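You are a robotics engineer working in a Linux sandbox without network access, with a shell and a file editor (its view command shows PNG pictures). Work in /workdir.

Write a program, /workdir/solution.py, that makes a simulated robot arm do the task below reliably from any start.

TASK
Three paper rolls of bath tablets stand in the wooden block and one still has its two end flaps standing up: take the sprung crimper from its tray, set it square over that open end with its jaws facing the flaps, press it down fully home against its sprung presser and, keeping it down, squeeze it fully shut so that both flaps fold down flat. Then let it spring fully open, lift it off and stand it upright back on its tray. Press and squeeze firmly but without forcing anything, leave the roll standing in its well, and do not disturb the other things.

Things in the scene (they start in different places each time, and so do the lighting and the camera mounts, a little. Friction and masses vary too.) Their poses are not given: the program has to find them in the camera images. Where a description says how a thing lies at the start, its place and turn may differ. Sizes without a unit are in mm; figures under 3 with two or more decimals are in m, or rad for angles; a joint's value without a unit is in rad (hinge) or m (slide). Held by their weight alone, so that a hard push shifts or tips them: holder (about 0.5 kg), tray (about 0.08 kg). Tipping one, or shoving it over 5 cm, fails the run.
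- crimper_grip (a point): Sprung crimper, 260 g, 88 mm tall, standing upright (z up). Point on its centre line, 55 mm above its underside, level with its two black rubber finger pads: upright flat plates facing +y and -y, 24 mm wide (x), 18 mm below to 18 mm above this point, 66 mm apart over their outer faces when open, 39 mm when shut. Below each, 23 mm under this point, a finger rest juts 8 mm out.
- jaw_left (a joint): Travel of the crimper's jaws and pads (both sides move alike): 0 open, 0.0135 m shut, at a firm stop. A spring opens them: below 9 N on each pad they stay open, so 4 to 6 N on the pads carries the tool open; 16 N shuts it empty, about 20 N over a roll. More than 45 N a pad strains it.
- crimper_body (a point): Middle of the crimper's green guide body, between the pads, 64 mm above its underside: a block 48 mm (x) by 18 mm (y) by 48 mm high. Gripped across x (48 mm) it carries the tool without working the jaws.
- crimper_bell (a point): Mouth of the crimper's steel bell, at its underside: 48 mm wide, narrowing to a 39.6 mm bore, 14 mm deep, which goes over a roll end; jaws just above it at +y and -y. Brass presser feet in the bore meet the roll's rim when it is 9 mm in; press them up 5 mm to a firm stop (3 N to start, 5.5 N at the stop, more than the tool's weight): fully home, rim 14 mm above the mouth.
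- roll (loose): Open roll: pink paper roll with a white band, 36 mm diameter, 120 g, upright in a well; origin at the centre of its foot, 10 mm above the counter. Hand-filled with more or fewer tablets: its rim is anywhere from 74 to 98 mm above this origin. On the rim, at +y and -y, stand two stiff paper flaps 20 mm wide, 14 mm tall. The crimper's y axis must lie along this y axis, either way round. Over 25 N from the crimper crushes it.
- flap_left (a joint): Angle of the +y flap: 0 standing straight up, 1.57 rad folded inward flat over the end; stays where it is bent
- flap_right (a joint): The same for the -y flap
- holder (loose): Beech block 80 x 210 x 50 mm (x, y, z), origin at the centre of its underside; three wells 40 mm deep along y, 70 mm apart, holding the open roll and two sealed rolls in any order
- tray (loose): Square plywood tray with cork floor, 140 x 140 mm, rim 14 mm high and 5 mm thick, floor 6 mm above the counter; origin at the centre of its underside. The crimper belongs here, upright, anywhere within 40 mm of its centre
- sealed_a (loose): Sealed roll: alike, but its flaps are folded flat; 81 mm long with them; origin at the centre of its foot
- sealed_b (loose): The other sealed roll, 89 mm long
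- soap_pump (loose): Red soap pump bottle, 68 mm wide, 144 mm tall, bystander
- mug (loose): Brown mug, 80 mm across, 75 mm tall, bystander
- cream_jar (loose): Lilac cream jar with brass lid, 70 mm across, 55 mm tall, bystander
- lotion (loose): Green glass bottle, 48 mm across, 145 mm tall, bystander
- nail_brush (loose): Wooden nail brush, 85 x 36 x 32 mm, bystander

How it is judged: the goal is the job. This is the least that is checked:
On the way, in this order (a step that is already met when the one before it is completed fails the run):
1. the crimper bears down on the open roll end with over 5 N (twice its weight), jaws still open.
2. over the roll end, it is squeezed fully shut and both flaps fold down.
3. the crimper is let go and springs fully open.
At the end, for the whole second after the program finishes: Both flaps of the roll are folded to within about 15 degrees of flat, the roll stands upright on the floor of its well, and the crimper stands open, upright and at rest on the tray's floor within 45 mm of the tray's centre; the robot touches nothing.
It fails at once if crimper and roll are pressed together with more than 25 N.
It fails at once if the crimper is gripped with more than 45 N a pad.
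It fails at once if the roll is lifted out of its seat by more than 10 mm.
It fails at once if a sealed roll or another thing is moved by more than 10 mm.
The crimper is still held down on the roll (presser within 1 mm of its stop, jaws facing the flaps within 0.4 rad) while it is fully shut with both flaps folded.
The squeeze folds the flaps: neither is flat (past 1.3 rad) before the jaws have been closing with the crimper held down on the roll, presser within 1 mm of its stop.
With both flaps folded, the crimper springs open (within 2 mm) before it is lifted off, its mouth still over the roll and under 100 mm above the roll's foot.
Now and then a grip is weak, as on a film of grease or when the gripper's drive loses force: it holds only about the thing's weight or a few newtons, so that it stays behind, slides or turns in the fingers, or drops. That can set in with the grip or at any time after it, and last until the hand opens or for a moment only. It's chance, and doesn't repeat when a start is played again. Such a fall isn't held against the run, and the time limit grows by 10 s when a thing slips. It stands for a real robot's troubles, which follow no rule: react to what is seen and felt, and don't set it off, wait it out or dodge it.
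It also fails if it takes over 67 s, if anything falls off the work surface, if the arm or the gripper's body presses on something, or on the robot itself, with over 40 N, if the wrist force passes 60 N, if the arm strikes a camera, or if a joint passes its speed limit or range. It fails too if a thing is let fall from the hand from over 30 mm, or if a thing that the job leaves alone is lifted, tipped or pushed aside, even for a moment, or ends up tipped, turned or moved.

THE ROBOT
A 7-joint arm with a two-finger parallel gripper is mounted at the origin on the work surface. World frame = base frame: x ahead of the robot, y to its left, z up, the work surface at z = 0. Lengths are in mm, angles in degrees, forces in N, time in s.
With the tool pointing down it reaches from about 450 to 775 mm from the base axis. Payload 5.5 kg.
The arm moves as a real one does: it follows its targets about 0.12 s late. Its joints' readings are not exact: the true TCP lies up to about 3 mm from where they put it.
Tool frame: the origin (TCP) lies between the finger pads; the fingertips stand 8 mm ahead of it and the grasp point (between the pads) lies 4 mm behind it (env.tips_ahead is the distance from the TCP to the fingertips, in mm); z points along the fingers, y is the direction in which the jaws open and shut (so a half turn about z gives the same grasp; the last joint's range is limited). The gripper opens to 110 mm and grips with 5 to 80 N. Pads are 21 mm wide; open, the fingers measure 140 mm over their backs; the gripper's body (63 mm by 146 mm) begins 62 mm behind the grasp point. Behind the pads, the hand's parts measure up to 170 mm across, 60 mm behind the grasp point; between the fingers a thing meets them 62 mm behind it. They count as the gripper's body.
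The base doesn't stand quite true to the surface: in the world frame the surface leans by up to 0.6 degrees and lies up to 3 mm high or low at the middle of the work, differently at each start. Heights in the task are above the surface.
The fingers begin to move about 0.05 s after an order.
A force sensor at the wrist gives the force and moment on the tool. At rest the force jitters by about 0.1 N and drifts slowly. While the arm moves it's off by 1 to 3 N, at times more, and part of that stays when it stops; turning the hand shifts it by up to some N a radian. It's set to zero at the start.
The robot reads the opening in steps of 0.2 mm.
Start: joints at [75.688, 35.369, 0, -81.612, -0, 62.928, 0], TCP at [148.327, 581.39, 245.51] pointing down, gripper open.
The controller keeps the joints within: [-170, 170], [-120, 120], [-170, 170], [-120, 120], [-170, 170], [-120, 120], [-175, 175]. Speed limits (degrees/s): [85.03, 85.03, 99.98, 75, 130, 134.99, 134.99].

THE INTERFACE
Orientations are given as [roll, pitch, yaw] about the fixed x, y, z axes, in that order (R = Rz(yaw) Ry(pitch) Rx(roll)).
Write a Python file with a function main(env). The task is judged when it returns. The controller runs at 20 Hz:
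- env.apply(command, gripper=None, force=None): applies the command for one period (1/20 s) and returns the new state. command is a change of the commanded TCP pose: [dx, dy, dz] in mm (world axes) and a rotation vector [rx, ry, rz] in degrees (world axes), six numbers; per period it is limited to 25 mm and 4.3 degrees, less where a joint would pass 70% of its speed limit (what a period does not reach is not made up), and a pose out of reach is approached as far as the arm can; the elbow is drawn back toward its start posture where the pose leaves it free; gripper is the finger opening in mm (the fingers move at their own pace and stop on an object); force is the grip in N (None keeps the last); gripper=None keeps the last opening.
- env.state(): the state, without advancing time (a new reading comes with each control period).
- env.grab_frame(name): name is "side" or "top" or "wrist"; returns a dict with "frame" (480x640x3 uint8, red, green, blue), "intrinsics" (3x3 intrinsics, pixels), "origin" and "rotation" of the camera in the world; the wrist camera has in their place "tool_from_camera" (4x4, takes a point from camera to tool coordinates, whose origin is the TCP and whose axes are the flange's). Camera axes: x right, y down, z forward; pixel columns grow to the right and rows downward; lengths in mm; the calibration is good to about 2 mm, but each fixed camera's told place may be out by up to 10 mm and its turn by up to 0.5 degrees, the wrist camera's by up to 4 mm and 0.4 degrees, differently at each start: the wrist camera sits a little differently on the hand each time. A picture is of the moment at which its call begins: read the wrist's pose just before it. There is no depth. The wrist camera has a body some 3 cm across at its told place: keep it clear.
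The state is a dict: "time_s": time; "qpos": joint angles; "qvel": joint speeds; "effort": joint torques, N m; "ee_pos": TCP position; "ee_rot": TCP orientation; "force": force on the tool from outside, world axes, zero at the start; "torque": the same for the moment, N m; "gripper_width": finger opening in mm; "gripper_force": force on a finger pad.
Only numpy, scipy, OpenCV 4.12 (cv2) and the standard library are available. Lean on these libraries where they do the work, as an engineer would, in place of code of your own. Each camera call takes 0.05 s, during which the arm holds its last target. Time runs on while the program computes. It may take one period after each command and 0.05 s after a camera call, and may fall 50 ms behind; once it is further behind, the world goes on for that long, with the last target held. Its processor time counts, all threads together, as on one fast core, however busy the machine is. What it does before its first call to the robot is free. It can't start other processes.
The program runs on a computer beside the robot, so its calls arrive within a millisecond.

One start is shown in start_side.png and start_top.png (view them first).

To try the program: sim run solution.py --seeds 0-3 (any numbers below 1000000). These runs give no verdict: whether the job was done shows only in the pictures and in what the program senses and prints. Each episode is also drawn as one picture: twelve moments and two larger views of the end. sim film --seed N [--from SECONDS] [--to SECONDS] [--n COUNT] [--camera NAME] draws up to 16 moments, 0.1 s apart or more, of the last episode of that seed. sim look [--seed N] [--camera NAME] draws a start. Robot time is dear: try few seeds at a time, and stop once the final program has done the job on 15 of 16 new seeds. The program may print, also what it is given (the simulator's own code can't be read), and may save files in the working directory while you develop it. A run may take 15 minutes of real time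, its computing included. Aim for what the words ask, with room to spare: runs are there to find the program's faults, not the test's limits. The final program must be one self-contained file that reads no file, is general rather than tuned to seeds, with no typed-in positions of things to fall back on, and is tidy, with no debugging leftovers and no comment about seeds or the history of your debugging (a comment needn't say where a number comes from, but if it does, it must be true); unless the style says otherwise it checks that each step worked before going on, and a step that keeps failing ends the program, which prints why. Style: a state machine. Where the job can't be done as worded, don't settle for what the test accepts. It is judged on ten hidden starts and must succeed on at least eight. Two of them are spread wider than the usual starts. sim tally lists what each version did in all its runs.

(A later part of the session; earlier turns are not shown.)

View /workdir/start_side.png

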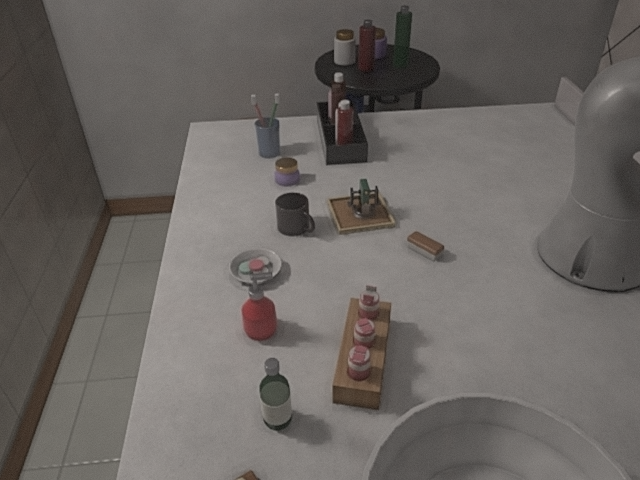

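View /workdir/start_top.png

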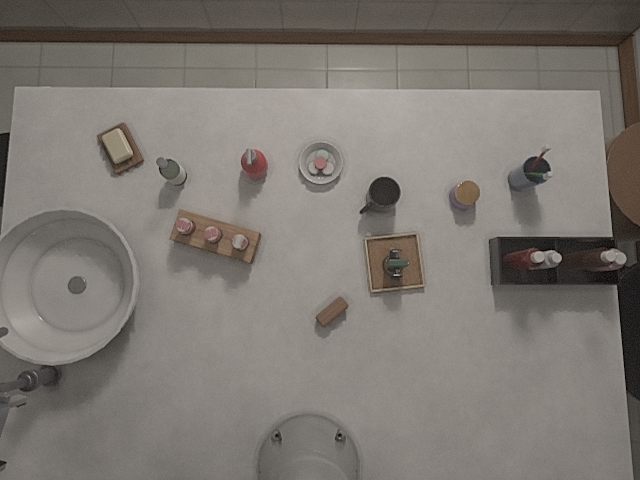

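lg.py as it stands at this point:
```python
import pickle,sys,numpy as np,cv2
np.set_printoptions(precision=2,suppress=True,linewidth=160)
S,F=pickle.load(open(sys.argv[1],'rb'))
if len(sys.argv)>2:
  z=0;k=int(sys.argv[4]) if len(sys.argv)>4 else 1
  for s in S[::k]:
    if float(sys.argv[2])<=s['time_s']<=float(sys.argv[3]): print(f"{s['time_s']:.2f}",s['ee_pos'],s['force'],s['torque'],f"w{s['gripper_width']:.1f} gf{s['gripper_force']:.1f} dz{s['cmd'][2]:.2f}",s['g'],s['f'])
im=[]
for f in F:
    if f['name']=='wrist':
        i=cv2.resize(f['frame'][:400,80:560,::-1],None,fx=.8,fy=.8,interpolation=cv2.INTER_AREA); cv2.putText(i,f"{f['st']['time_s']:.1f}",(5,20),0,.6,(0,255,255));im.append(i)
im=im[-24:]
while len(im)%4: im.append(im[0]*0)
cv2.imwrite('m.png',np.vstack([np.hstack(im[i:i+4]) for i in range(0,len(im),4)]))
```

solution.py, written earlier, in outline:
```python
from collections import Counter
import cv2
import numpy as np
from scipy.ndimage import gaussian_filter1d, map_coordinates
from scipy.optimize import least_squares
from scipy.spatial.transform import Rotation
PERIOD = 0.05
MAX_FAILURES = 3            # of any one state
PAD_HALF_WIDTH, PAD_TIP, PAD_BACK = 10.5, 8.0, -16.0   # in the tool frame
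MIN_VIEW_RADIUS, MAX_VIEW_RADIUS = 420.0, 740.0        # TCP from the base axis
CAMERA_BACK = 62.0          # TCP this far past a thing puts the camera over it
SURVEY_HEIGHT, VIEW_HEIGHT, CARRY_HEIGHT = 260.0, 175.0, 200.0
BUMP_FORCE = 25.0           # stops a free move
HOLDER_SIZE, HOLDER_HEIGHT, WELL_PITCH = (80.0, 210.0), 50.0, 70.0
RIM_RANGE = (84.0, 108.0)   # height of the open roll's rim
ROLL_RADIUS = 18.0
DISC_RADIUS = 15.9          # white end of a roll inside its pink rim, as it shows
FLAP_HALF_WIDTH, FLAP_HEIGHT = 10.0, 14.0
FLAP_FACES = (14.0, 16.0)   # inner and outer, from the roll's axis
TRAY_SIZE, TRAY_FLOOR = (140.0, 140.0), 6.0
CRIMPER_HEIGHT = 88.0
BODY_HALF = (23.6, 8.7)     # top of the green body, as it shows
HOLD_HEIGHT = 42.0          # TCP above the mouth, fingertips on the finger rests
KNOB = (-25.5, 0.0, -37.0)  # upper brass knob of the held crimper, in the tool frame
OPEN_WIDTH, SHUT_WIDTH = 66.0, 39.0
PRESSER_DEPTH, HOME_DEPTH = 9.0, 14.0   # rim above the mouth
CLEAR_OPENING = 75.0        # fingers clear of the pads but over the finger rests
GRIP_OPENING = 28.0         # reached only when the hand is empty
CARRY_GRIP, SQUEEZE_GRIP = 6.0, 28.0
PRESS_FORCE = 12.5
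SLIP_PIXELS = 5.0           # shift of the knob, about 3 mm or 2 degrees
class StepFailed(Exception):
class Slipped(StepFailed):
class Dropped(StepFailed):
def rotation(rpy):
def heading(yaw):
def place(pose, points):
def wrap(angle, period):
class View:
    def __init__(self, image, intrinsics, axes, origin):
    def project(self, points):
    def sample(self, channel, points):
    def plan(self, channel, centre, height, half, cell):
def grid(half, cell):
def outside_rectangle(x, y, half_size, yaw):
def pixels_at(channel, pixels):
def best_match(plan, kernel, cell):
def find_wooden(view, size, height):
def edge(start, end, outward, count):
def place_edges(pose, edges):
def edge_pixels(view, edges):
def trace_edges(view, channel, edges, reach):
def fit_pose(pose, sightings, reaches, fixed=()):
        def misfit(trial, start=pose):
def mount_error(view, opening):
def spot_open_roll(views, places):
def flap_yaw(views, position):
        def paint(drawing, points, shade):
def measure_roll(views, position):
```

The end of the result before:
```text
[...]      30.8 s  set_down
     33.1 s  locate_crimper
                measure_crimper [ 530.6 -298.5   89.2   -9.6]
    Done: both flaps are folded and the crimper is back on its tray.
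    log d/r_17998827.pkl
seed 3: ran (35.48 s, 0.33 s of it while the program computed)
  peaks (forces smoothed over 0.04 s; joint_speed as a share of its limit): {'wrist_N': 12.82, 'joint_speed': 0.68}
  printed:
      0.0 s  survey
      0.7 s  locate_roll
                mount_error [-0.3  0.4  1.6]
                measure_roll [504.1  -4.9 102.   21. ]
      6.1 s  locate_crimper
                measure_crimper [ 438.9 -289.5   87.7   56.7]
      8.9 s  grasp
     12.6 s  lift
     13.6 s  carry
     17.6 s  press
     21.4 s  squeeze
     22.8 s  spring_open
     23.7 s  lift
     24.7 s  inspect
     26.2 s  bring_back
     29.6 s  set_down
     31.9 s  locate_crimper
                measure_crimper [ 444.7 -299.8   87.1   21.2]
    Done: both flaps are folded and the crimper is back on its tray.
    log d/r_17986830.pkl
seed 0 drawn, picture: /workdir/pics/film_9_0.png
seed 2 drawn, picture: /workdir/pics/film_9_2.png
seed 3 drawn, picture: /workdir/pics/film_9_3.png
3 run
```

```bash
cd /workdir; python3 lg.py d/r_17986830.pkl 17.5 24.8 3 | cut -c1-110; sim film --seed 3 --from 17 --to 27 --n 8 --camera side
```

View /workdir/pics/film_9_3.png

```text
17.57 [504.02  -4.94 162.93] [ 0.46 -0.55 -2.44] [-0.03 -0.02  0.  ] w65.8 gf6.1 dz0.00 None None
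17.72 [504.04  -4.93 162.19] [ 0.26 -0.52 -1.97] [-0.02 -0.02  0.  ] w65.8 gf6.1 dz-0.70 None None
17.87 [504.02  -4.94 160.21] [ 0.01 -0.42 -2.47] [-0.   -0.02  0.02] w65.8 gf6.1 dz-0.70 None None
18.02 [504.02  -4.94 158.13] [ 0.1  -1.12 -2.34] [-0.03 -0.02  0.01] w65.8 gf6.1 dz-0.70 None None
18.17 [504.02  -4.93 156.03] [ 0.6  -1.15 -2.35] [-0.02 -0.01 -0.  ] w65.8 gf6.1 dz-0.70 None None
18.32 [504.02  -4.93 153.93] [ 0.63 -0.62 -2.1 ] [-0.02 -0.01  0.  ] w65.8 gf6.1 dz-0.70 None None
18.47 [504.02  -4.93 151.83] [ 0.19 -0.77 -2.48] [ 0.   -0.03  0.01] w65.8 gf6.1 dz-0.70 None None
18.62 [504.02  -4.94 149.73] [ 0.55 -0.51 -2.38] [-0.01 -0.02  0.01] w65.8 gf6.1 dz-0.70 None None
18.77 [504.02  -4.93 147.63] [ 0.07 -0.47 -2.32] [-0.   -0.01 -0.02] w65.8 gf6.1 dz-0.70 None None
18.92 [504.02  -4.93 145.52] [ 0.29 -0.81 -2.07] [-0.01 -0.   -0.  ] w65.8 gf6.1 dz-0.70 None None
19.07 [504.02  -4.93 143.43] [ 0.52 -0.84 -2.54] [-0.02 -0.02  0.01] w65.8 gf6.1 dz-0.70 None None
19.22 [504.02  -4.94 141.32] [ 0.06 -0.8  -2.4 ] [-0.01 -0.01  0.01] w65.8 gf6.1 dz-0.70 None None
19.37 [504.02  -4.93 139.23] [ 0.13 -0.82 -2.3 ] [-0.01 -0.02  0.01] w65.8 gf6.1 dz-0.70 None None
19.52 [504.02  -4.94 137.12] [ 0.41 -0.96 -2.43] [-0.02 -0.01  0.01] w65.8 gf6.1 dz-0.70 None None
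19.67 [504.02  -4.93 135.03] [ 0.28 -0.7  -2.38] [-0.01 -0.01  0.  ] w65.8 gf6.1 dz-0.70 None None
19.82 [504.09  -4.93 133.2 ] [ 0.21 -0.87  1.15] [ 0.04 -0.01  0.  ] w65.8 gf6.6 dz-0.16 None None
19.97 [504.11  -4.93 132.46] [-0.25 -0.56  1.86] [ 0.03 -0.01  0.01] w65.8 gf6.6 dz-0.15 None None
20.12 [504.12  -4.93 131.99] [-0.05 -0.65  1.78] [0.02 0.01 0.01] w65.8 gf6.6 dz-0.15 None None
20.27 [504.13  -4.93 131.55] [-0.3  -0.79  2.04] [ 0.02  0.02 -0.  ] w65.8 gf6.6 dz-0.15 None None
20.42 [504.13  -4.93 131.11] [-0.11 -0.73  2.06] [0.03 0.01 0.01] w65.8 gf6.6 dz-0.14 None None
20.57 [504.13  -4.94 130.68] [-0.03 -0.63  2.55] [0.02 0.03 0.02] w65.8 gf6.6 dz-0.14 None None
20.72 [504.13  -4.93 130.27] [-0.47 -0.7   2.76] [0.01 0.02 0.03] w65.8 gf6.6 dz-0.13 None None
20.87 [504.14  -4.93 129.87] [-0.01 -0.6   3.07] [0.01 0.03 0.01] w65.8 gf6.6 dz-0.13 None None
21.02 [504.14  -4.93 129.48] [-0.35 -0.41  2.75] [0.02 0.03 0.01] w65.8 gf6.6 dz-0.13 None None
21.17 [504.16  -4.93 129.12] [-0.35 -0.69  6.05] [0.03 0.07 0.01] w65.8 gf6.8 dz-0.12 None None
21.32 [504.26  -4.94 128.94] [-0.77 -0.81 10.06] [-0.01  0.2   0.  ] w65.8 gf6.9 dz-0.01 None None
21.52 [504.26  -4.95 128.89] [-0.52 -0.79 10.45] [-0.06  0.19  0.  ] w65.8 gf7.7 dz0.00 None 7.157894736842105
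21.67 [504.26  -4.95 128.92] [-0.81 -0.7  10.7 ] [-0.04  0.19  0.03] w62.7 gf10.8 dz0.01 None 10.6315789473684
21.82 [504.25  -4.94 128.97] [-0.92 -0.73 12.52] [-0.04  0.21  0.03] w59.0 gf14.1 dz0.02 None 14.1052631578947
21.97 [504.22  -4.94 129.05] [-0.68 -0.73 10.57] [-0.    0.2   0.01] w38.5 gf17.8 dz0.02 None 17.5789473684210
22.12 [504.18  -4.94 129.08] [-0.59 -0.96 10.17] [-0.02  0.16  0.01] w38.2 gf21.0 dz-0.00 None 21.052631578947
22.27 [504.19  -4.94 129.1 ] [-0.74 -0.68 10.74] [-0.01  0.16  0.02] w38.2 gf24.5 dz0.00 None 24.5263157894736
22.42 [504.19  -4.94 129.13] [-0.8  -0.93 10.96] [-0.02  0.17  0.  ] w38.0 gf28.0 dz0.01 None 28.0
22.57 [504.17  -4.95 129.14] [-0.64 -0.77 10.17] [-0.01  0.16 -0.  ] w38.0 gf28.0 dz0.00 None None
22.72 [504.15  -4.94 129.14] [-0.48 -0.76  9.96] [-0.02  0.14  0.01] w38.0 gf28.0 dz-0.00 None None
22.87 [504.16  -4.94 129.15] [-0.62 -0.79  9.8 ] [-0.01  0.14  0.01] w38.0 gf28.0 dz-0.01 None 28.0
23.02 [504.15  -4.94 129.11] [-0.26 -0.95  9.18] [0.   0.12 0.01] w38.2 gf22.4 dz-0.01 None 21.727272727272727
23.17 [504.14  -4.94 129.06] [-0.24 -0.67  8.06] [-0.01  0.08  0.01] w41.1 gf16.4 dz-0.03 None 15.454545454545
23.32 [504.14  -4.95 128.97] [-0.1  -1.05  8.92] [-0.07  0.07  0.01] w65.3 gf9.5 dz-0.03 None 9.18181818181818
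23.47 [504.15  -4.96 128.9 ] [-0.2  -1.11  8.21] [-0.1   0.07  0.01] w65.8 gf5.6 dz-0.02 None 5.0
23.62 [504.16  -4.99 128.83] [-0.16 -1.33  9.4 ] [-0.14  0.08  0.01] w65.8 gf5.4 dz-0.02 None 5.0
23.82 [504.13  -5.   128.9 ] [ 0.03 -1.15  7.37] [-0.16  0.06 -0.  ] w65.8 gf6.3 dz0.72 None None
23.97 [504.02  -4.98 130.82] [ 0.71 -1.28  1.99] [-0.13 -0.1   0.01] w65.8 gf6.2 dz1.68 None None
24.17 [503.88  -4.94 135.92] [ 0.37 -1.07 -3.15] [-0.01 -0.01  0.02] w65.8 gf6.0 dz2.00 None None
24.32 [503.88  -4.94 141.17] [ 0.62 -0.78 -2.51] [-0.02 -0.02  0.02] w65.8 gf6.0 dz1.68 None None
24.52 [503.91  -4.93 146.5 ] [ 0.43 -0.79 -2.25] [-0.02 -0.01  0.01] w65.8 gf6.0 dz0.72 None None
24.67 [503.91  -4.93 148.25] [ 0.62 -0.85 -2.31] [-0.01 -0.02  0.  ] w65.8 gf6.0 dz0.00 None None
picture: /workdir/pics/part_0_3.png
```

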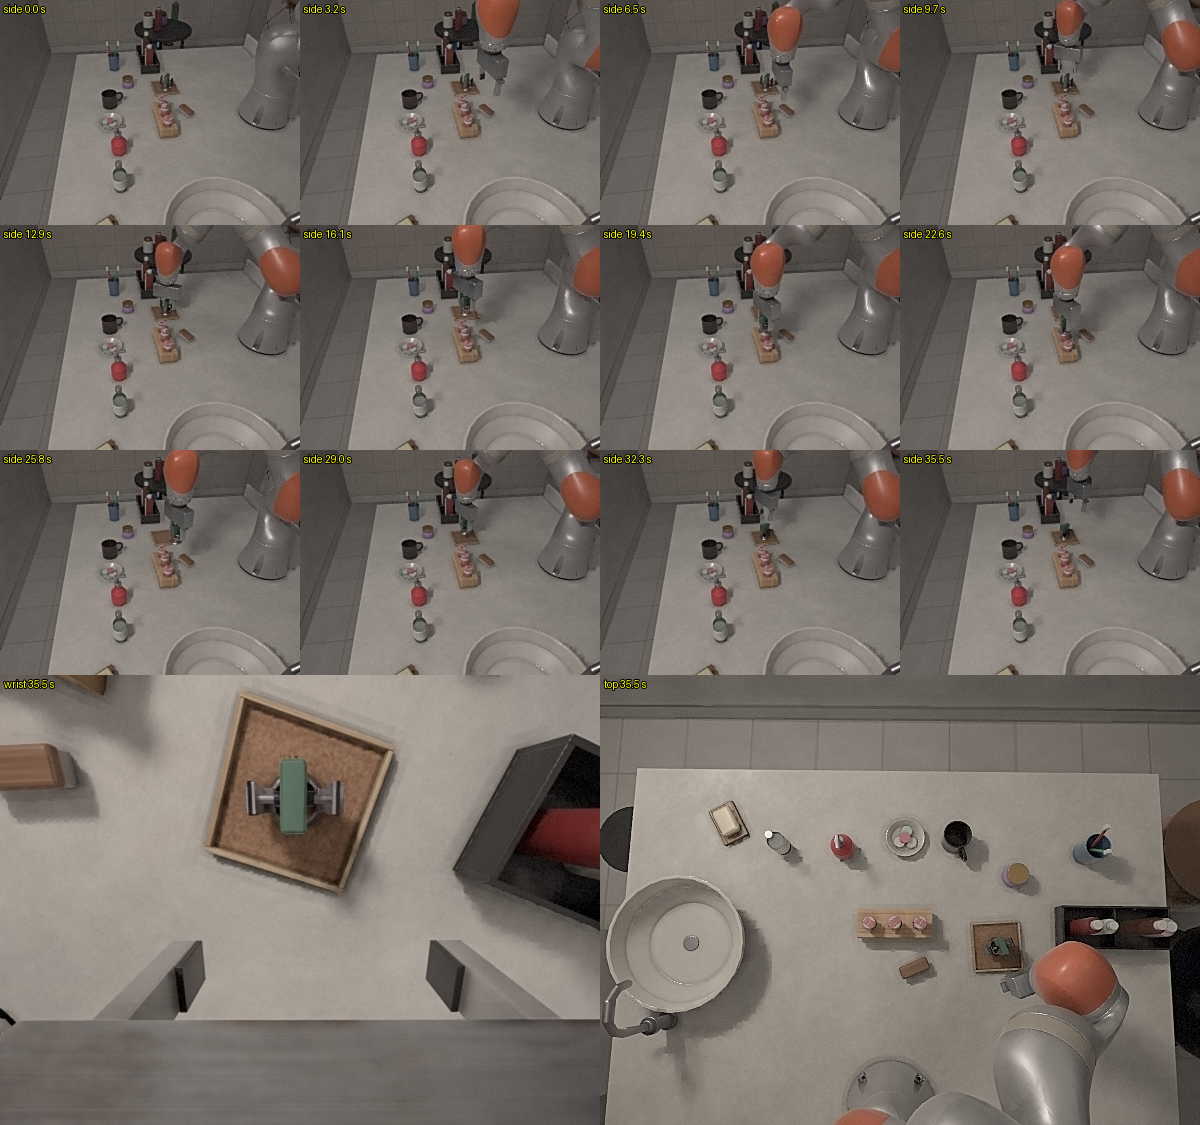

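```bash
cd /workdir; cat > short.py <<'E'
import sys,re
out=''
for l in sys.stdin:
    l=l.rstrip()
    if 'drawn' in l or 'printed:' in l: continue
    m=re.match(r'\s+([\d.]+) s  (\w+)$',l)
    if m: out+=f' {m[2]}@{m[1]}'
    elif re.match(r'\s+(mount_|measure_)',l): out+=' '+re.sub(r'\s+',' ',l[l.index('['):])
    else: out+='\n'+l.replace('(forces smoothed over 0.04 s; joint_speed as a share of its limit)','')
print(out)
E
sim run dev.py --seeds 4-11 | python3 short.py
```

```text

seed 4: ran (33.12 s, 0.32 s of it while the program computed)
  peaks : {'wrist_N': 12.61, 'joint_speed': 0.42} survey@0.0 locate_roll@0.7 [ 0.2 0.4 -3.2] [559.9 13.2 90.5 -12. ] locate_crimper@5.8 [ 533.3 -172.2 95.6 -2.9] grasp@8.0 lift@11.6 carry@12.6 press@16.0 squeeze@19.6 spring_open@21.0 lift@21.9 inspect@22.9 bring_back@24.4 set_down@27.2 locate_crimper@29.5 [ 537.1 -170.4 95.4 -11.9]
    Done: both flaps are folded and the crimper is back on its tray.
    log d/r_18056026.pkl
seed 5: ran (36.71 s, 0.26 s of it while the program computed)
  peaks : {'wrist_N': 12.14, 'joint_speed': 0.44} survey@0.0 locate_roll@0.7 [ 2.2 1.3 -1.6] [542.5 175.2 94.9 12. ] locate_crimper@5.8 [ 618.2 -241.1 88.6 -0.8] grasp@9.0 lift@12.4 carry@13.4 press@18.3 squeeze@21.8 spring_open@23.3 lift@24.1 inspect@25.1 bring_back@26.6 set_down@31.0 locate_crimper@33.2 [ 620.2 -242.4 89.7 11.2]
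    Done: both flaps are folded and the crimper is back on its tray.
    log d/r_18059105.pkl
seed 6: ran (36.43 s, 0.33 s of it while the program computed)
  peaks : {'wrist_N': 12.54, 'joint_speed': 0.44} survey@0.0 locate_roll@0.7 [-0.7 1.5 2.9] [562.2 53.4 108.6 27. ] locate_crimper@6.0 [ 580.9 -331. 93.6 -72.3] grasp@9.2 lift@12.6 carry@13.6 press@18.2 squeeze@21.9 spring_open@23.4 lift@24.2 inspect@25.2 bring_back@26.7 set_down@30.7 locate_crimper@32.9 [ 593.2 -349.4 93.2 26.6]
    Done: both flaps are folded and the crimper is back on its tray.
    log d/r_18060068.pkl
seed 7: ran (36.3 s, 0.35 s of it while the program computed)
  peaks : {'wrist_N': 12.26, 'joint_speed': 0.44} survey@0.0 locate_roll@0.7 [-0.6 -0.7 1. ] [604.4 136. 87.7 -9. ] locate_crimper@5.8 [ 465.6 -245.2 90. -78.1] grasp@8.6 lift@12.0 carry@13.0 press@17.9 squeeze@21.6 spring_open@23.0 lift@23.9 inspect@24.9 bring_back@26.4 set_down@30.6 locate_crimper@32.7 [ 463.2 -243.9 89.8 -8.5]
    Done: both flaps are folded and the crimper is back on its tray.
    log d/r_18060026.pkl
seed 8: ran (34.65 s, 0.25 s of it while the program computed)
  peaks : {'wrist_N': 12.06, 'joint_speed': 0.48} survey@0.0 locate_roll@0.7 [-1.6 -1.1 0.9] [545.8 150.3 94.6 -15. ] locate_crimper@5.6 [ 485.2 -145.3 91. 5.6] grasp@8.3 lift@11.7 carry@12.7 press@16.8 squeeze@20.4 spring_open@21.9 lift@22.7 inspect@23.7 bring_back@25.2 set_down@28.9 locate_crimper@31.1 [ 472.7 -150.6 91.2 -15.3]
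    Done: both flaps are folded and the crimper is back on its tray.
    log d/r_18115610.pkl
seed 9: ran (35.24 s, 0.24 s of it while the program computed)
  peaks : {'wrist_N': 12.95, 'joint_speed': 0.6} survey@0.0 locate_roll@0.7 [-0.6 1.9 1. ] [426.6 95.2 102. 9. ] locate_crimper@5.2 [ 586.1 -214. 92.3 36.8] grasp@8.3 lift@11.9 carry@12.9 press@17.2 squeeze@20.9 spring_open@22.3 lift@23.2 inspect@24.2 bring_back@25.4 set_down@29.4 locate_crimper@31.7 [ 582.1 -228.2 92.4 8.4]
    Done: both flaps are folded and the crimper is back on its tray.
    log d/r_18118867.pkl
seed 10: ran (38.08 s, 0.33 s of it while the program computed)
  peaks : {'wrist_N': 12.3, 'joint_speed': 0.48} survey@0.0 locate_roll@0.7 [-2.8 -2.2 -2. ] [548. 292.4 96.8 21. ] locate_crimper@5.5 [ 598.5 -206.8 93. 3.4] grasp@9.0 lift@12.6 carry@13.6 press@18.9 squeeze@22.8 spring_open@24.2 lift@25.1 inspect@26.1 bring_back@27.6 set_down@32.1 locate_crimper@34.5 [ 600.5 -199.3 92.2 21.1]
    Done: both flaps are folded and the crimper is back on its tray.
    log d/r_18113673.pkl
seed 11: ran (34.45 s, 0.25 s of it while the program computed)
  peaks : {'wrist_N': 12.25, 'joint_speed': 0.49} survey@0.0 locate_roll@0.7 [-3.8 1.5 -1.3] [518.9 -56.9 89.7 15. ] locate_crimper@5.9 [ 395.4 -287.4 90. 3.6] grasp@8.3 lift@11.9 carry@12.9 press@16.9 squeeze@20.6 spring_open@22.1 lift@22.9 inspect@23.9 bring_back@25.5 set_down@28.6 locate_crimper@30.9 [ 387.5 -292.2 89.7 14.7]
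    Done: both flaps are folded and the crimper is back on its tray.
    log d/r_18117670.pkl
8 run
```

```bash
cd /workdir; cat > an.py <<'E'
import sys,pickle,glob,numpy as np,cv2
from solution import *
np.set_printoptions(precision=1,suppress=True,linewidth=200)
ims=[]
for fn in sys.argv[1:]:
    S,F=pickle.load(open(fn,'rb'))
    g=None;f=None;low=0;held=[]
    for s in S:
        g=s['g'] if s['g'] is not None else g; f=s['f'] if s['f'] is not None else f
        s['G'],s['Fc']=g,f
    r=np.array([s['gripper_force']/s['Fc'] for p,s in zip(S,S[4:]) if p['G']==28 and s['G']==28])
    def G(t): return [s for s in S if s['time_s']<=t+1e-3][-1]['G']
    H=[x for x in F[2:] if x['name']=='wrist' and G(x['st']['time_s'])==28]
    def tv(x):
        T=np.array(x['tool_from_camera']);return View(x['frame'],x['intrinsics'],T[:3,:3],T[:3,3]+e)
    e=np.zeros(3);W=F[1:5];b=dict(W[0],frame=np.mean([w['frame'] for w in W],0,dtype=np.float32));e=mount_error(tv(b),110.4)
    k=KnobTracker(tv(H[0]));sh=[k.shift(tv(x)) for x in H]
    sc=[cv2.matchTemplate(k.patch(tv(x),44),k.template,cv2.TM_CCOEFF_NORMED).max() for x in H]
    shut=[s for s in S if s['gripper_width']<39.2]
    z=np.array([s['ee_pos'][2] for s in shut]); 
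    print(fn,'gf min %.2f max %.1f'%(r.min(),max(s['gripper_force'] for s in S)),'knob',max(sh).round(1),'score %.2f'%min(sc),'shut z %.1f..%.1f'%(z.min(),z.max()),'xy',shut[0]['ee_pos'][:2],'Fz',np.array([min(s['force'][2] for s in shut),max(s['force'][2] for s in shut)]))
    t1=shut[-1]['time_s']; 
    ins=[x for x in H if x['st']['time_s']>t1 and np.abs(x['st']['qvel']).max()<1.5 and x['st']['ee_pos'][2]>190]
    x=ins[0];T=np.array(x['tool_from_camera']);R=rotation(x['st']['ee_rot']);v=View(x['frame'],x['intrinsics'],R@T[:3,:3],x['st']['ee_pos']+R@(T[:3,3]+e))
    c=v.project(shut[0]['ee_pos']-[0,0,28])
    last=F[-1]['frame']
    ims.append(np.vstack([cv2.resize(cv2.getRectSubPix(x['frame'],(80,80),tuple(c)),(200,200),interpolation=cv2.INTER_CUBIC),cv2.resize(last[20:320,170:470],(200,200),interpolation=cv2.INTER_AREA)])[...,::-1])
while len(ims)%8: ims.append(ims[0]*0)
cv2.imwrite('m.png',np.vstack([np.hstack(ims[i:i+8]) for i in range(0,len(ims),8)]))
E
python3 an.py $(ls d/r_179* d/r_18*)
cat > inj.part <<'E'


_main2 = main
def main(env):
    class Inj:
        tips_ahead=env.tips_ahead
        g=None;f=None;on=False;used=False;t0=None
        def apply(s,c,gripper=None,force=None):
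            if gripper is not None: s.g=gripper
            if force is not None: s.f=force
            t=env.state()['time_s']
            name=CUR[0]
            if not s.used and s.t0 is None and name==FAULT[0] and COUNT[name]==FAULT[1]: s.t0=t+FAULT[2]
            if s.t0 is not None and not s.used and t>=s.t0: s.on=s.used=True; print('    INJECT',FAULT,round(t,2))
            if s.on and (s.g>70 or t>s.t0+FAULT[3]): s.on=False
            g,f=s.g,s.f
            if s.on:
                if FAULT[4]=='weak': f=5
                else: g=FAULT[4] if env.state()['gripper_width']>60 and (t<s.t0+FAULT[5]) else g
            return env.apply(c,g,f)
        def state(s): return env.state()
        def grab_frame(s,n): return env.grab_frame(n)
    _main2(Inj())
CUR=[None];COUNT=Counter()
def _wrap(n):
    fn=getattr(Job,n)
    def w(self):
        CUR[0]=n;COUNT[n]+=1;return fn(self)
    w.__name__=n; setattr(Job,n,w)
for _n in 'survey locate_roll locate_crimper grasp lift carry press squeeze spring_open regrip inspect bring_back set_down'.split(): _wrap(_n)
E
cat > inj.sh <<'E'
# name seed fault
(cat solution.py rec.part inj.part; echo "FAULT=$3") > inj_$1.py; sim run inj_$1.py --seeds $2 | python3 short.py
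E
bash inj.sh a 4 "('lift',1,0,99,67,99)"; bash inj.sh b 5 "('carry',1,2.2,99,67,.5)"; bash inj.sh c 8 "('squeeze',1,0,99,'weak')"; bash inj.sh d 9 "('lift',2,0,99,67,99)"
```

View /workdir/m.png

```text
d/r_17986830.pkl gf min 1.00 max 28.0 knob 1.4 score 0.99 shut z 129.0..129.1 xy [504.2  -4.9] Fz [ 8.6 11. ]
d/r_17993542.pkl gf min 0.97 max 28.0 knob 1.0 score 0.98 shut z 137.2..137.3 xy [572.4 300.1] Fz [ 9.3 12.6]
d/r_17998827.pkl gf min 0.99 max 28.0 knob 2.2 score 0.96 shut z 119.6..119.7 xy [541.5 127.1] Fz [ 8.9 10.8]
d/r_18056026.pkl gf min 0.99 max 27.9 knob 1.0 score 0.98 shut z 118.3..118.4 xy [559.9  13.1] Fz [ 9.4 12.1]
d/r_18059105.pkl gf min 1.00 max 28.2 knob 1.0 score 0.93 shut z 124.1..124.2 xy [542.6 175.3] Fz [ 9.  10.8]
d/r_18060026.pkl gf min 0.98 max 27.9 knob 3.0 score 0.93 shut z 116.5..116.6 xy [604.5 136.1] Fz [ 8.7 10.9]
d/r_18060068.pkl gf min 0.97 max 28.0 knob 1.4 score 0.93 shut z 135.4..135.5 xy [562.3  53.4] Fz [ 9.1 11.3]
d/r_18113673.pkl gf min 0.99 max 27.8 knob 1.0 score 0.97 shut z 124.7..124.8 xy [548.1 292.5] Fz [ 8.8 10.5]
d/r_18115610.pkl gf min 0.99 max 27.9 knob 2.0 score 0.93 shut z 122.9..123.0 xy [545.9 150.3] Fz [ 9.2 10.9]
d/r_18117670.pkl gf min 0.97 max 28.0 knob 1.4 score 0.96 shut z 116.5..116.6 xy [519.  -56.9] Fz [ 9.  10.9]
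d/r_18118867.pkl gf min 0.99 max 28.0 knob 1.0 score 0.96 shut z 129.1..129.2 xy [426.6  95.2] Fz [ 8.6 11.1]

seed 4: ran (42.63 s, 0.23 s of it while the program computed)
  peaks : {'wrist_N': 12.51, 'joint_speed': 0.42} survey@0.0 locate_roll@0.7 [ 0.3 0.4 -3.2] [559.9 13.3 90.4 -12. ] locate_crimper@5.8 [ 533.3 -172.2 95.7 -3. ] grasp@8.0 lift@11.6
        INJECT ('lift', 1, 0, 99, 67, 99) 11.63
             lift failed: the crimper slipped in the fingers (16 pixels) set_down@12.3 locate_crimper@15.4 [ 533.4 -172.4 95. -3. ] grasp@17.6 lift@21.1 carry@22.1 press@25.5 squeeze@29.1 spring_open@30.5 lift@31.4 inspect@32.4 bring_back@33.9 set_down@36.7 locate_crimper@39.0 [ 537.1 -170.3 95.6 -11.3]
    Done: both flaps are folded and the crimper is back on its tray.
    log d/r_18202072.pkl
1 run

seed 5: ran (25.68 s, 0.63 s of it while the program computed)
  peaks : {'wrist_N': 5.06, 'joint_speed': 0.41} survey@0.0 locate_roll@0.7 [ 2.2 1.3 -1.6] [542.5 175.2 94.9 12. ] locate_crimper@5.8 [ 618.2 -241.1 89.3 -1. ] grasp@8.9 lift@12.4 carry@13.4
        INJECT ('carry', 1, 2.2, 99, 67, 0.5) 15.67
             carry failed: the crimper slipped in the fingers (45 pixels) bring_back@15.9
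             bring_back failed: the crimper left the fingers locate_crimper@16.4
             locate_crimper failed: the crimper is not seen locate_crimper@20.4
             locate_crimper failed: the crimper is not seen locate_crimper@22.3
             locate_crimper failed: the crimper is not seen
    Giving up: locate_crimper failed 3 times, last because the crimper is not seen.
    log d/r_18225702.pkl
1 run

seed 8: ran (37.63 s, 0.23 s of it while the program computed)
  peaks : {'wrist_N': 12.2, 'joint_speed': 0.48} survey@0.0 locate_roll@0.7 [-1.6 -1.1 0.9] [545.8 150.3 94.7 -15. ] locate_crimper@5.6 [ 485.2 -145.3 91. 4.8] grasp@8.3 lift@11.7 carry@12.7 press@16.8 squeeze@20.5
        INJECT ('squeeze', 1, 0, 99, 'weak') 20.53
             squeeze failed: the pads are 65.8 mm apart, pressed with 13 N regrip@22.5 press@23.2 squeeze@23.4 spring_open@24.9 lift@25.7 inspect@26.7 bring_back@28.2 set_down@31.9 locate_crimper@34.0 [ 472.2 -150.4 91. -15. ]
    Done: both flaps are folded and the crimper is back on its tray.
    log d/r_18262470.pkl
1 run

seed 9: ran (44.54 s, 0.24 s of it while the program computed)
  peaks : {'wrist_N': 12.85, 'joint_speed': 0.6} survey@0.0 locate_roll@0.7 [-0.6 1.9 1. ] [426.5 95.1 101.7 9. ] locate_crimper@5.2 [ 586. -214. 92.3 36.9] grasp@8.3 lift@11.8 carry@12.9 press@17.2 squeeze@20.9 spring_open@22.4 lift@23.2
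        INJECT ('lift', 2, 0, 99, 67, 99) 23.29
             lift failed: the crimper slipped in the fingers (12 pixels) set_down@23.9 locate_crimper@26.9 [425.9 94.9 178.4 8.4] grasp@29.0 lift@32.6 inspect@33.6 bring_back@34.8 set_down@38.7 locate_crimper@41.0 [ 582.5 -228. 92. 8.4]
    Done: both flaps are folded and the crimper is back on its tray.
    log d/r_18306063.pkl
1 run
```

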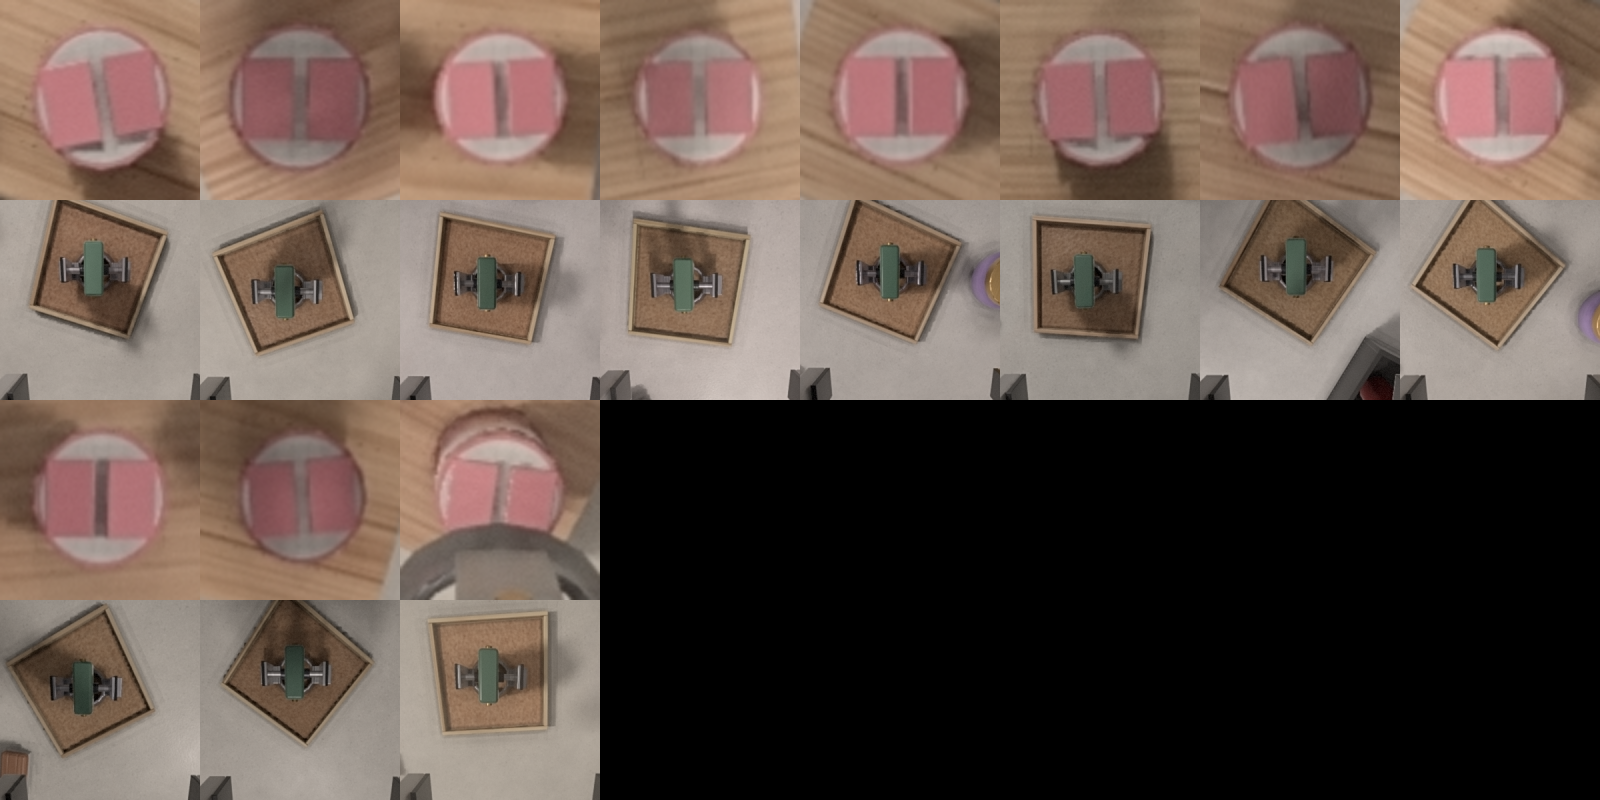

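```bash
cd /workdir; python3 lg.py d/r_18225702.pkl 15.5 16.6 | cut -c1-110; sim film --seed 5 --from 15.5 --to 17 --n 12 --camera side
```

View /workdir/m.png

```text
15.52 [ 599.6  -138.18  199.88] [ 1.3  -1.43 -3.86] [-0.11 -0.14  0.05] w65.8 gf6.0 dz0.00 None None
15.57 [ 597.47 -126.22  199.9 ] [ 1.73 -1.12 -3.46] [-0.08 -0.14  0.04] w65.8 gf6.0 dz0.00 None None
15.67 [ 593.73 -105.3   199.93] [ 2.14 -1.26 -2.86] [-0.02 -0.12  0.04] w65.8 gf6.0 dz0.00 None None
15.72 [592.18 -97.36 199.94] [ 2.47 -3.86 -3.11] [-0.28 -0.16  0.04] w65.8 gf6.0 dz0.00 None None
15.77 [590.26 -86.8  199.95] [ 1.92 -2.56 -1.32] [-0.09 -0.14  0.03] w66.5 gf0.4 dz0.00 None None
15.82 [588.09 -74.47 199.98] [ 2.49 -2.28 -0.26] [-0.1  -0.13  0.03] w66.8 gf0.0 dz0.00 None None
15.87 [585.79 -61.4  200.01] [ 2.6  -2.75  0.03] [-0.08 -0.13  0.04] w67.0 gf0.0 dz0.00 None None
15.92 [583.39 -48.05 200.01] [ 0.68 -0.99 -0.21] [-0.06 -0.12  0.03] w67.0 gf0.0 dz0.00 None None
16.02 [579.31 -25.75 200.02] [1.05 4.35 0.04] [ 0.28 -0.05  0.04] w67.0 gf0.0 dz0.00 None 28.0
16.07 [578.56 -21.71 200.13] [ 1.42  1.49 -0.34] [ 0.1  -0.11  0.04] w67.0 gf0.0 dz1.48 None None
16.12 [578.09 -20.24 200.64] [ 1.63 -0.02 -1.25] [ 0.01 -0.11  0.04] w67.0 gf0.0 dz3.70 None None
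16.17 [577.89 -19.71 202.42] [ 1.8  -0.81 -1.78] [-0.03 -0.12  0.04] w67.0 gf0.0 dz4.81 None None
16.22 [577.83 -19.51 205.64] [ 2.02 -0.85 -1.17] [-0.03 -0.13  0.05] w67.0 gf0.0 dz4.81 None None
16.27 [577.85 -19.44 209.75] [ 2.18 -0.89  0.03] [-0.04 -0.12  0.05] w57.8 gf0.0 dz3.70 None None
16.32 [577.92 -19.41 213.87] [ 2.03 -0.96  0.96] [-0.04 -0.13  0.03] w41.6 gf0.0 dz1.48 None None
16.37 [578.   -19.43 217.05] [ 1.9  -0.06  1.42] [-0.02 -0.12  0.04] w32.7 gf0.0 dz0.00 None None
16.42 [578.09 -19.79 218.8 ] [ 1.86 -1.09  1.16] [-0.05 -0.12  0.04] w29.8 gf0.0 dz0.00 110.0 None
16.47 [578.09 -20.17 219.57] [ 2.62 -0.64  0.05] [-0.03 -0.17  0.05] w38.7 gf0.0 dz1.18 None None
16.52 [577.62 -20.54 220.31] [ 3.1  -0.3  -1.01] [-0.02 -0.2   0.04] w55.7 gf0.0 dz3.28 None None
16.57 [576.06 -21.38 221.92] [ 3.52  0.69 -2.58] [ 0.01 -0.19  0.05] w75.3 gf0.0 dz5.00 None None
picture: /workdir/pics/part_1_5.png
```

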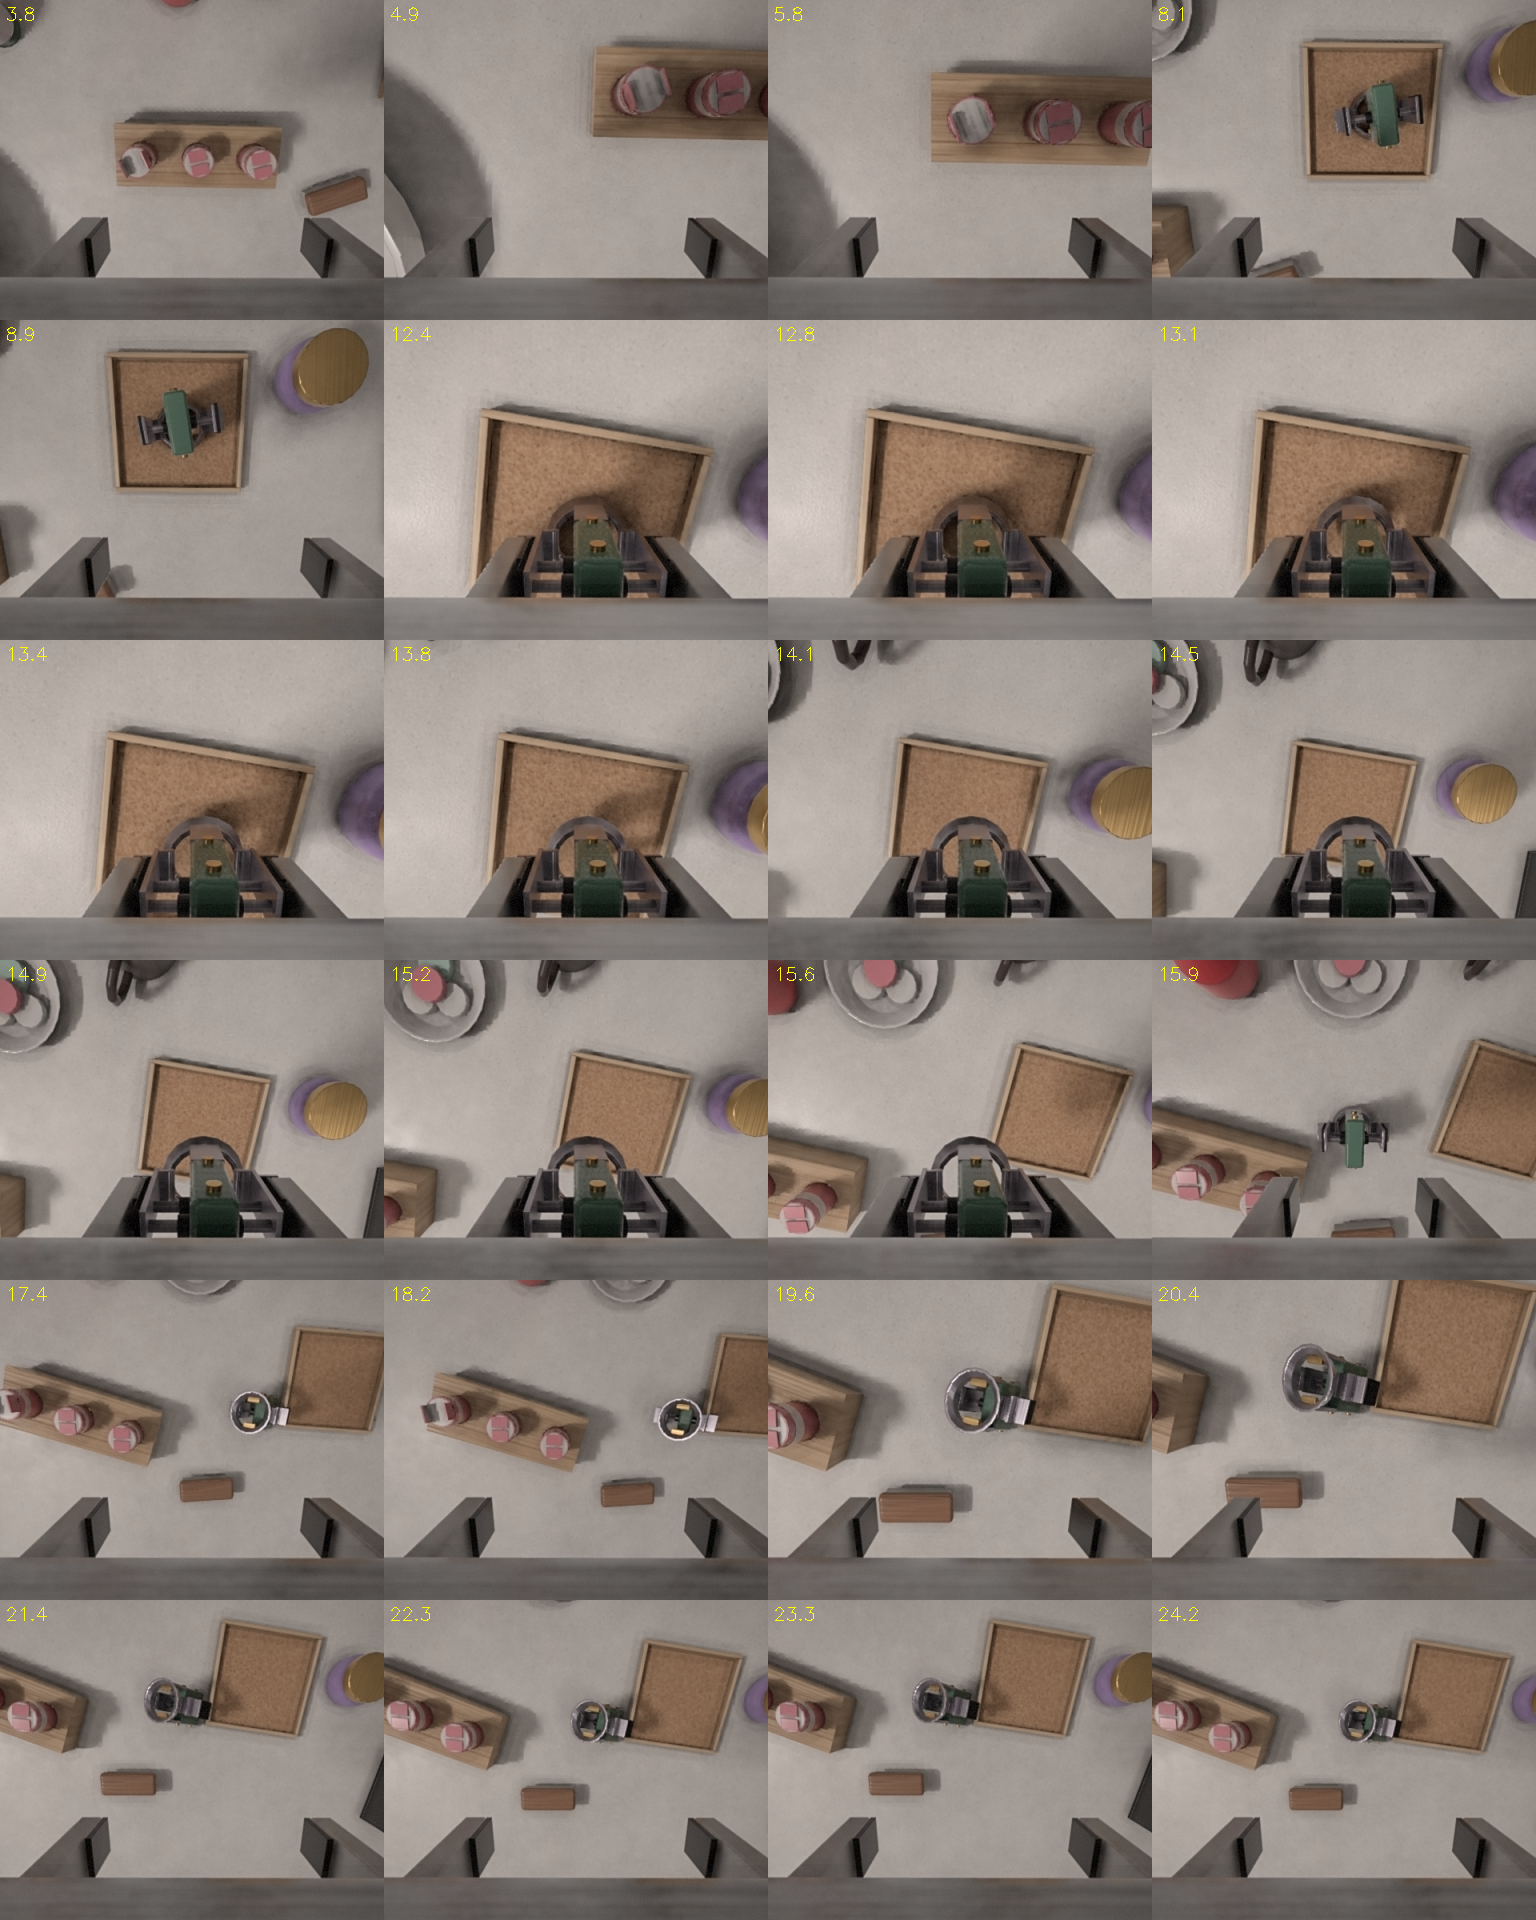

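```bash
cd /workdir; cat > t4.py <<'E'
import sys,pickle,glob,numpy as np,cv2
import solution as so
from solution import *
np.set_printoptions(precision=1,suppress=True,linewidth=200)
D=[]
for fn in sorted(glob.glob('d/r_179*')+glob.glob('d/r_180*')+glob.glob('d/r_181*')):
    S,F=pickle.load(open(fn,'rb'))
    W=F[1:5];T=np.array(W[0]['tool_from_camera']);e=mount_error(View(np.mean([w['frame'] for w in W],0,dtype=np.float32),W[0]['intrinsics'],T[:3,:3],T[:3,3]),W[-1]['st']['gripper_width'])
    def wv(x):
        R=rotation(x['st']['ee_rot']);return View(x['frame'],x['intrinsics'],R@T[:3,:3],x['st']['ee_pos']+R@(T[:3,3]+e))
    shut=[s for s in S if s['gripper_width']<39.2]
    V=[wv(x) for x in F[2:5]];roll=measure_roll(V,spot_open_roll(V,[shut[0]['ee_pos'][:2]]))
    x=[x for x in F if x['st']['time_s']>shut[-1]['time_s'] and np.abs(x['st']['qvel']).max()<1.5 and x['st']['ee_pos'][2]>190][0];v=wv(x)
    E=np.concatenate([edge((sx*10,sy*2,2),(sx*10,sy*14,2),(sx,0,0),6) for sx in(-1,1) for sy in (-1,1)]+[edge((-10,sy*2,2),(10,sy*2,2),(0,-sy,0),8) for sy in(-1,1)])
    gt,a=fit_pose(roll,[(v,-v.chroma,E)],(4,3,2,2),[2])
    print(fn,roll,gt-roll,a,[flap_yaw([u],roll[:3])-gt[3].round() for u in V]);D.append((V,roll,gt[3]))
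for faces in ((14,16),(13.3,15.3),(13,16),(13.5,16.5),(14.5,16.5),(12.5,15.5)):
  for dr in (15.9,16.6):
    so.FLAP_FACES=faces;so.DISC_RADIUS=dr
    er=np.array([flap_yaw(V,r[:3])-g for V,r,g in D]);print(faces,dr,er,er.std().round(1))
so.DISC_RADIUS=15.9
for y in (13,13.5,14):
    E=np.concatenate([edge((-10,sy*y,14),(10,sy*y,14),(0,sy,0),12) for sy in(-1,1)])
    er=np.array([fit_pose(r,[(v,v.chroma,E) for v in V],(4,3,2),[0,1,2])[0][3]-g for V,r,g in D]);print(y,er)
    er=np.array([fit_pose(r,[(v,v.chroma,E) for v in V[1:]],(4,3,2),[2])[0][3]-g for V,r,g in D]);print(y,er)
E
python3 t4.py
```

```text
d/r_17986830.pkl [504.1  -5.  102.   21. ] [ 0.2 -0.5 -0.  10.6] 1.0 [np.float64(-8.0), np.float64(-2.0), np.float64(-20.0)]
d/r_17993542.pkl [572.3 300.  110.5 -42. ] [-0.1  0.4 -0.  -0.6] 1.0 [np.float64(1.0), np.float64(1.0), np.float64(79.0)]
d/r_17998827.pkl [541.4 127.   92.   -9. ] [ 0.1 -0.2 -0.   3.3] 0.975 [np.float64(-3.0), np.float64(-3.0), np.float64(24.0)]
d/r_18056026.pkl [559.9  13.2  90.5 -12. ] [ 0.1  0.1 -0.   1.7] 1.0 [np.float64(1.0), np.float64(-2.0), np.float64(-17.0)]
d/r_18059105.pkl [542.5 175.3  94.8  12. ] [ 0.7 -0.5 -0.   0.4] 1.0 [np.float64(0.0), np.float64(0.0), np.float64(24.0)]
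d/r_18060026.pkl [604.4 136.1  87.8  -9. ] [-0.1 -0.1 -0.   3.7] 1.0 [np.float64(-7.0), np.float64(-1.0), np.float64(-22.0)]
d/r_18060068.pkl [562.3  53.4 108.6  27. ] [ 0.2 -0.3 -0.   6.3] 1.0 [np.float64(-6.0), np.float64(-3.0), np.float64(24.0)]
d/r_18113673.pkl [548.  292.4  96.8  24. ] [ 0.5 -0.1 -0.  -1.1] 1.0 [np.float64(1.0), np.float64(-2.0), np.float64(4.0)]
d/r_18115610.pkl [545.8 150.3  94.7 -15. ] [-0.1 -0.2 -0.  -1. ] 0.975 [np.float64(1.0), np.float64(1.0), np.float64(4.0)]
d/r_18117670.pkl [518.9 -56.8  89.9  15. ] [ 0.4 -0.5 -0.   5.4] 1.0 [np.float64(-2.0), np.float64(-5.0), np.float64(22.0)]
d/r_18118867.pkl [426.6  95.2 102.1   9. ] [ 0.8  0.1 -0.  -6.2] 0.65 [np.float64(27.0), np.float64(-3.0), np.float64(15.0)]
(14, 16) 15.9 [-10.6   0.6  -3.3  -1.7  -0.4  -3.7  -6.3   1.1   1.   -5.4   6.2] 4.3
(14, 16) 16.6 [ 1.4  0.6 -3.3  1.3 -0.4 -0.7 -3.3  1.1  1.  -2.4  3.2] 2.0
(13.3, 15.3) 15.9 [ 1.4  0.6 -0.3  1.3 -0.4 -0.7 -0.3  1.1  1.  -2.4  3.2] 1.4
(13.3, 15.3) 16.6 [ 1.4  0.6 -0.3  1.3 -0.4 -0.7 -0.3  1.1  1.   0.6  3.2] 1.1
(13, 16) 15.9 [ 1.4  0.6 -0.3  1.3 -0.4 -0.7 -0.3 -1.9  1.   0.6  6.2] 2.0
(13, 16) 16.6 [ 1.4  0.6 -0.3  1.3 -0.4 -0.7 -0.3  1.1  1.   0.6  3.2] 1.1
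(13.5, 16.5) 15.9 [-1.6  0.6 -3.3  1.3 -0.4 -0.7 -6.3  1.1  1.  -2.4  6.2] 3.0
(13.5, 16.5) 16.6 [-1.6  0.6 -0.3  1.3 -0.4 -0.7 -3.3  1.1  1.   0.6  6.2] 2.2
(14.5, 16.5) 15.9 [-16.6   9.6  -6.3  -1.7  -0.4 -12.7 -12.3   1.1   1.   -5.4  18.2] 9.7
(14.5, 16.5) 16.6 [-4.6  6.6 -3.3 -1.7 -0.4 -6.7 -9.3  1.1  1.  -5.4  6.2] 4.8
(12.5, 15.5) 15.9 [ 1.4  0.6 -0.3  1.3 -0.4 -0.7 -0.3  1.1  1.   0.6  6.2] 1.8
(12.5, 15.5) 16.6 [ 1.4  0.6 -0.3  1.3 -0.4 -0.7 -0.3  1.1  1.   0.6  3.2] 1.1
13 [ 3.3 -3.9  6.9  5.4  6.   7.9  8.6  0.1 -0.   8.1 -0.2]
13 [  6.8   1.2  19.6  -3.4 -10.1  10.4  -1.9  -4.5   0.3  25.6  -0.8]
13.5 [ 9.  -5.9 10.4  7.9 10.4 11.5 22.  -5.  -3.4 11.6  5.5]
13.5 [  6.9  -8.   12.4  16.3 -31.7  12.7  14.5 -10.9   0.2  19.9 -11.9]
14 [-19.2  11.  -11.2 -15.   14.8  12.6 -20.8  -9.2  -7.1  18.1  26.5]
14 [-17.8   0.7  26.9  38.3 -18.   87.1  -1.  -18.3  -9.3  -8.7  31.3]
```

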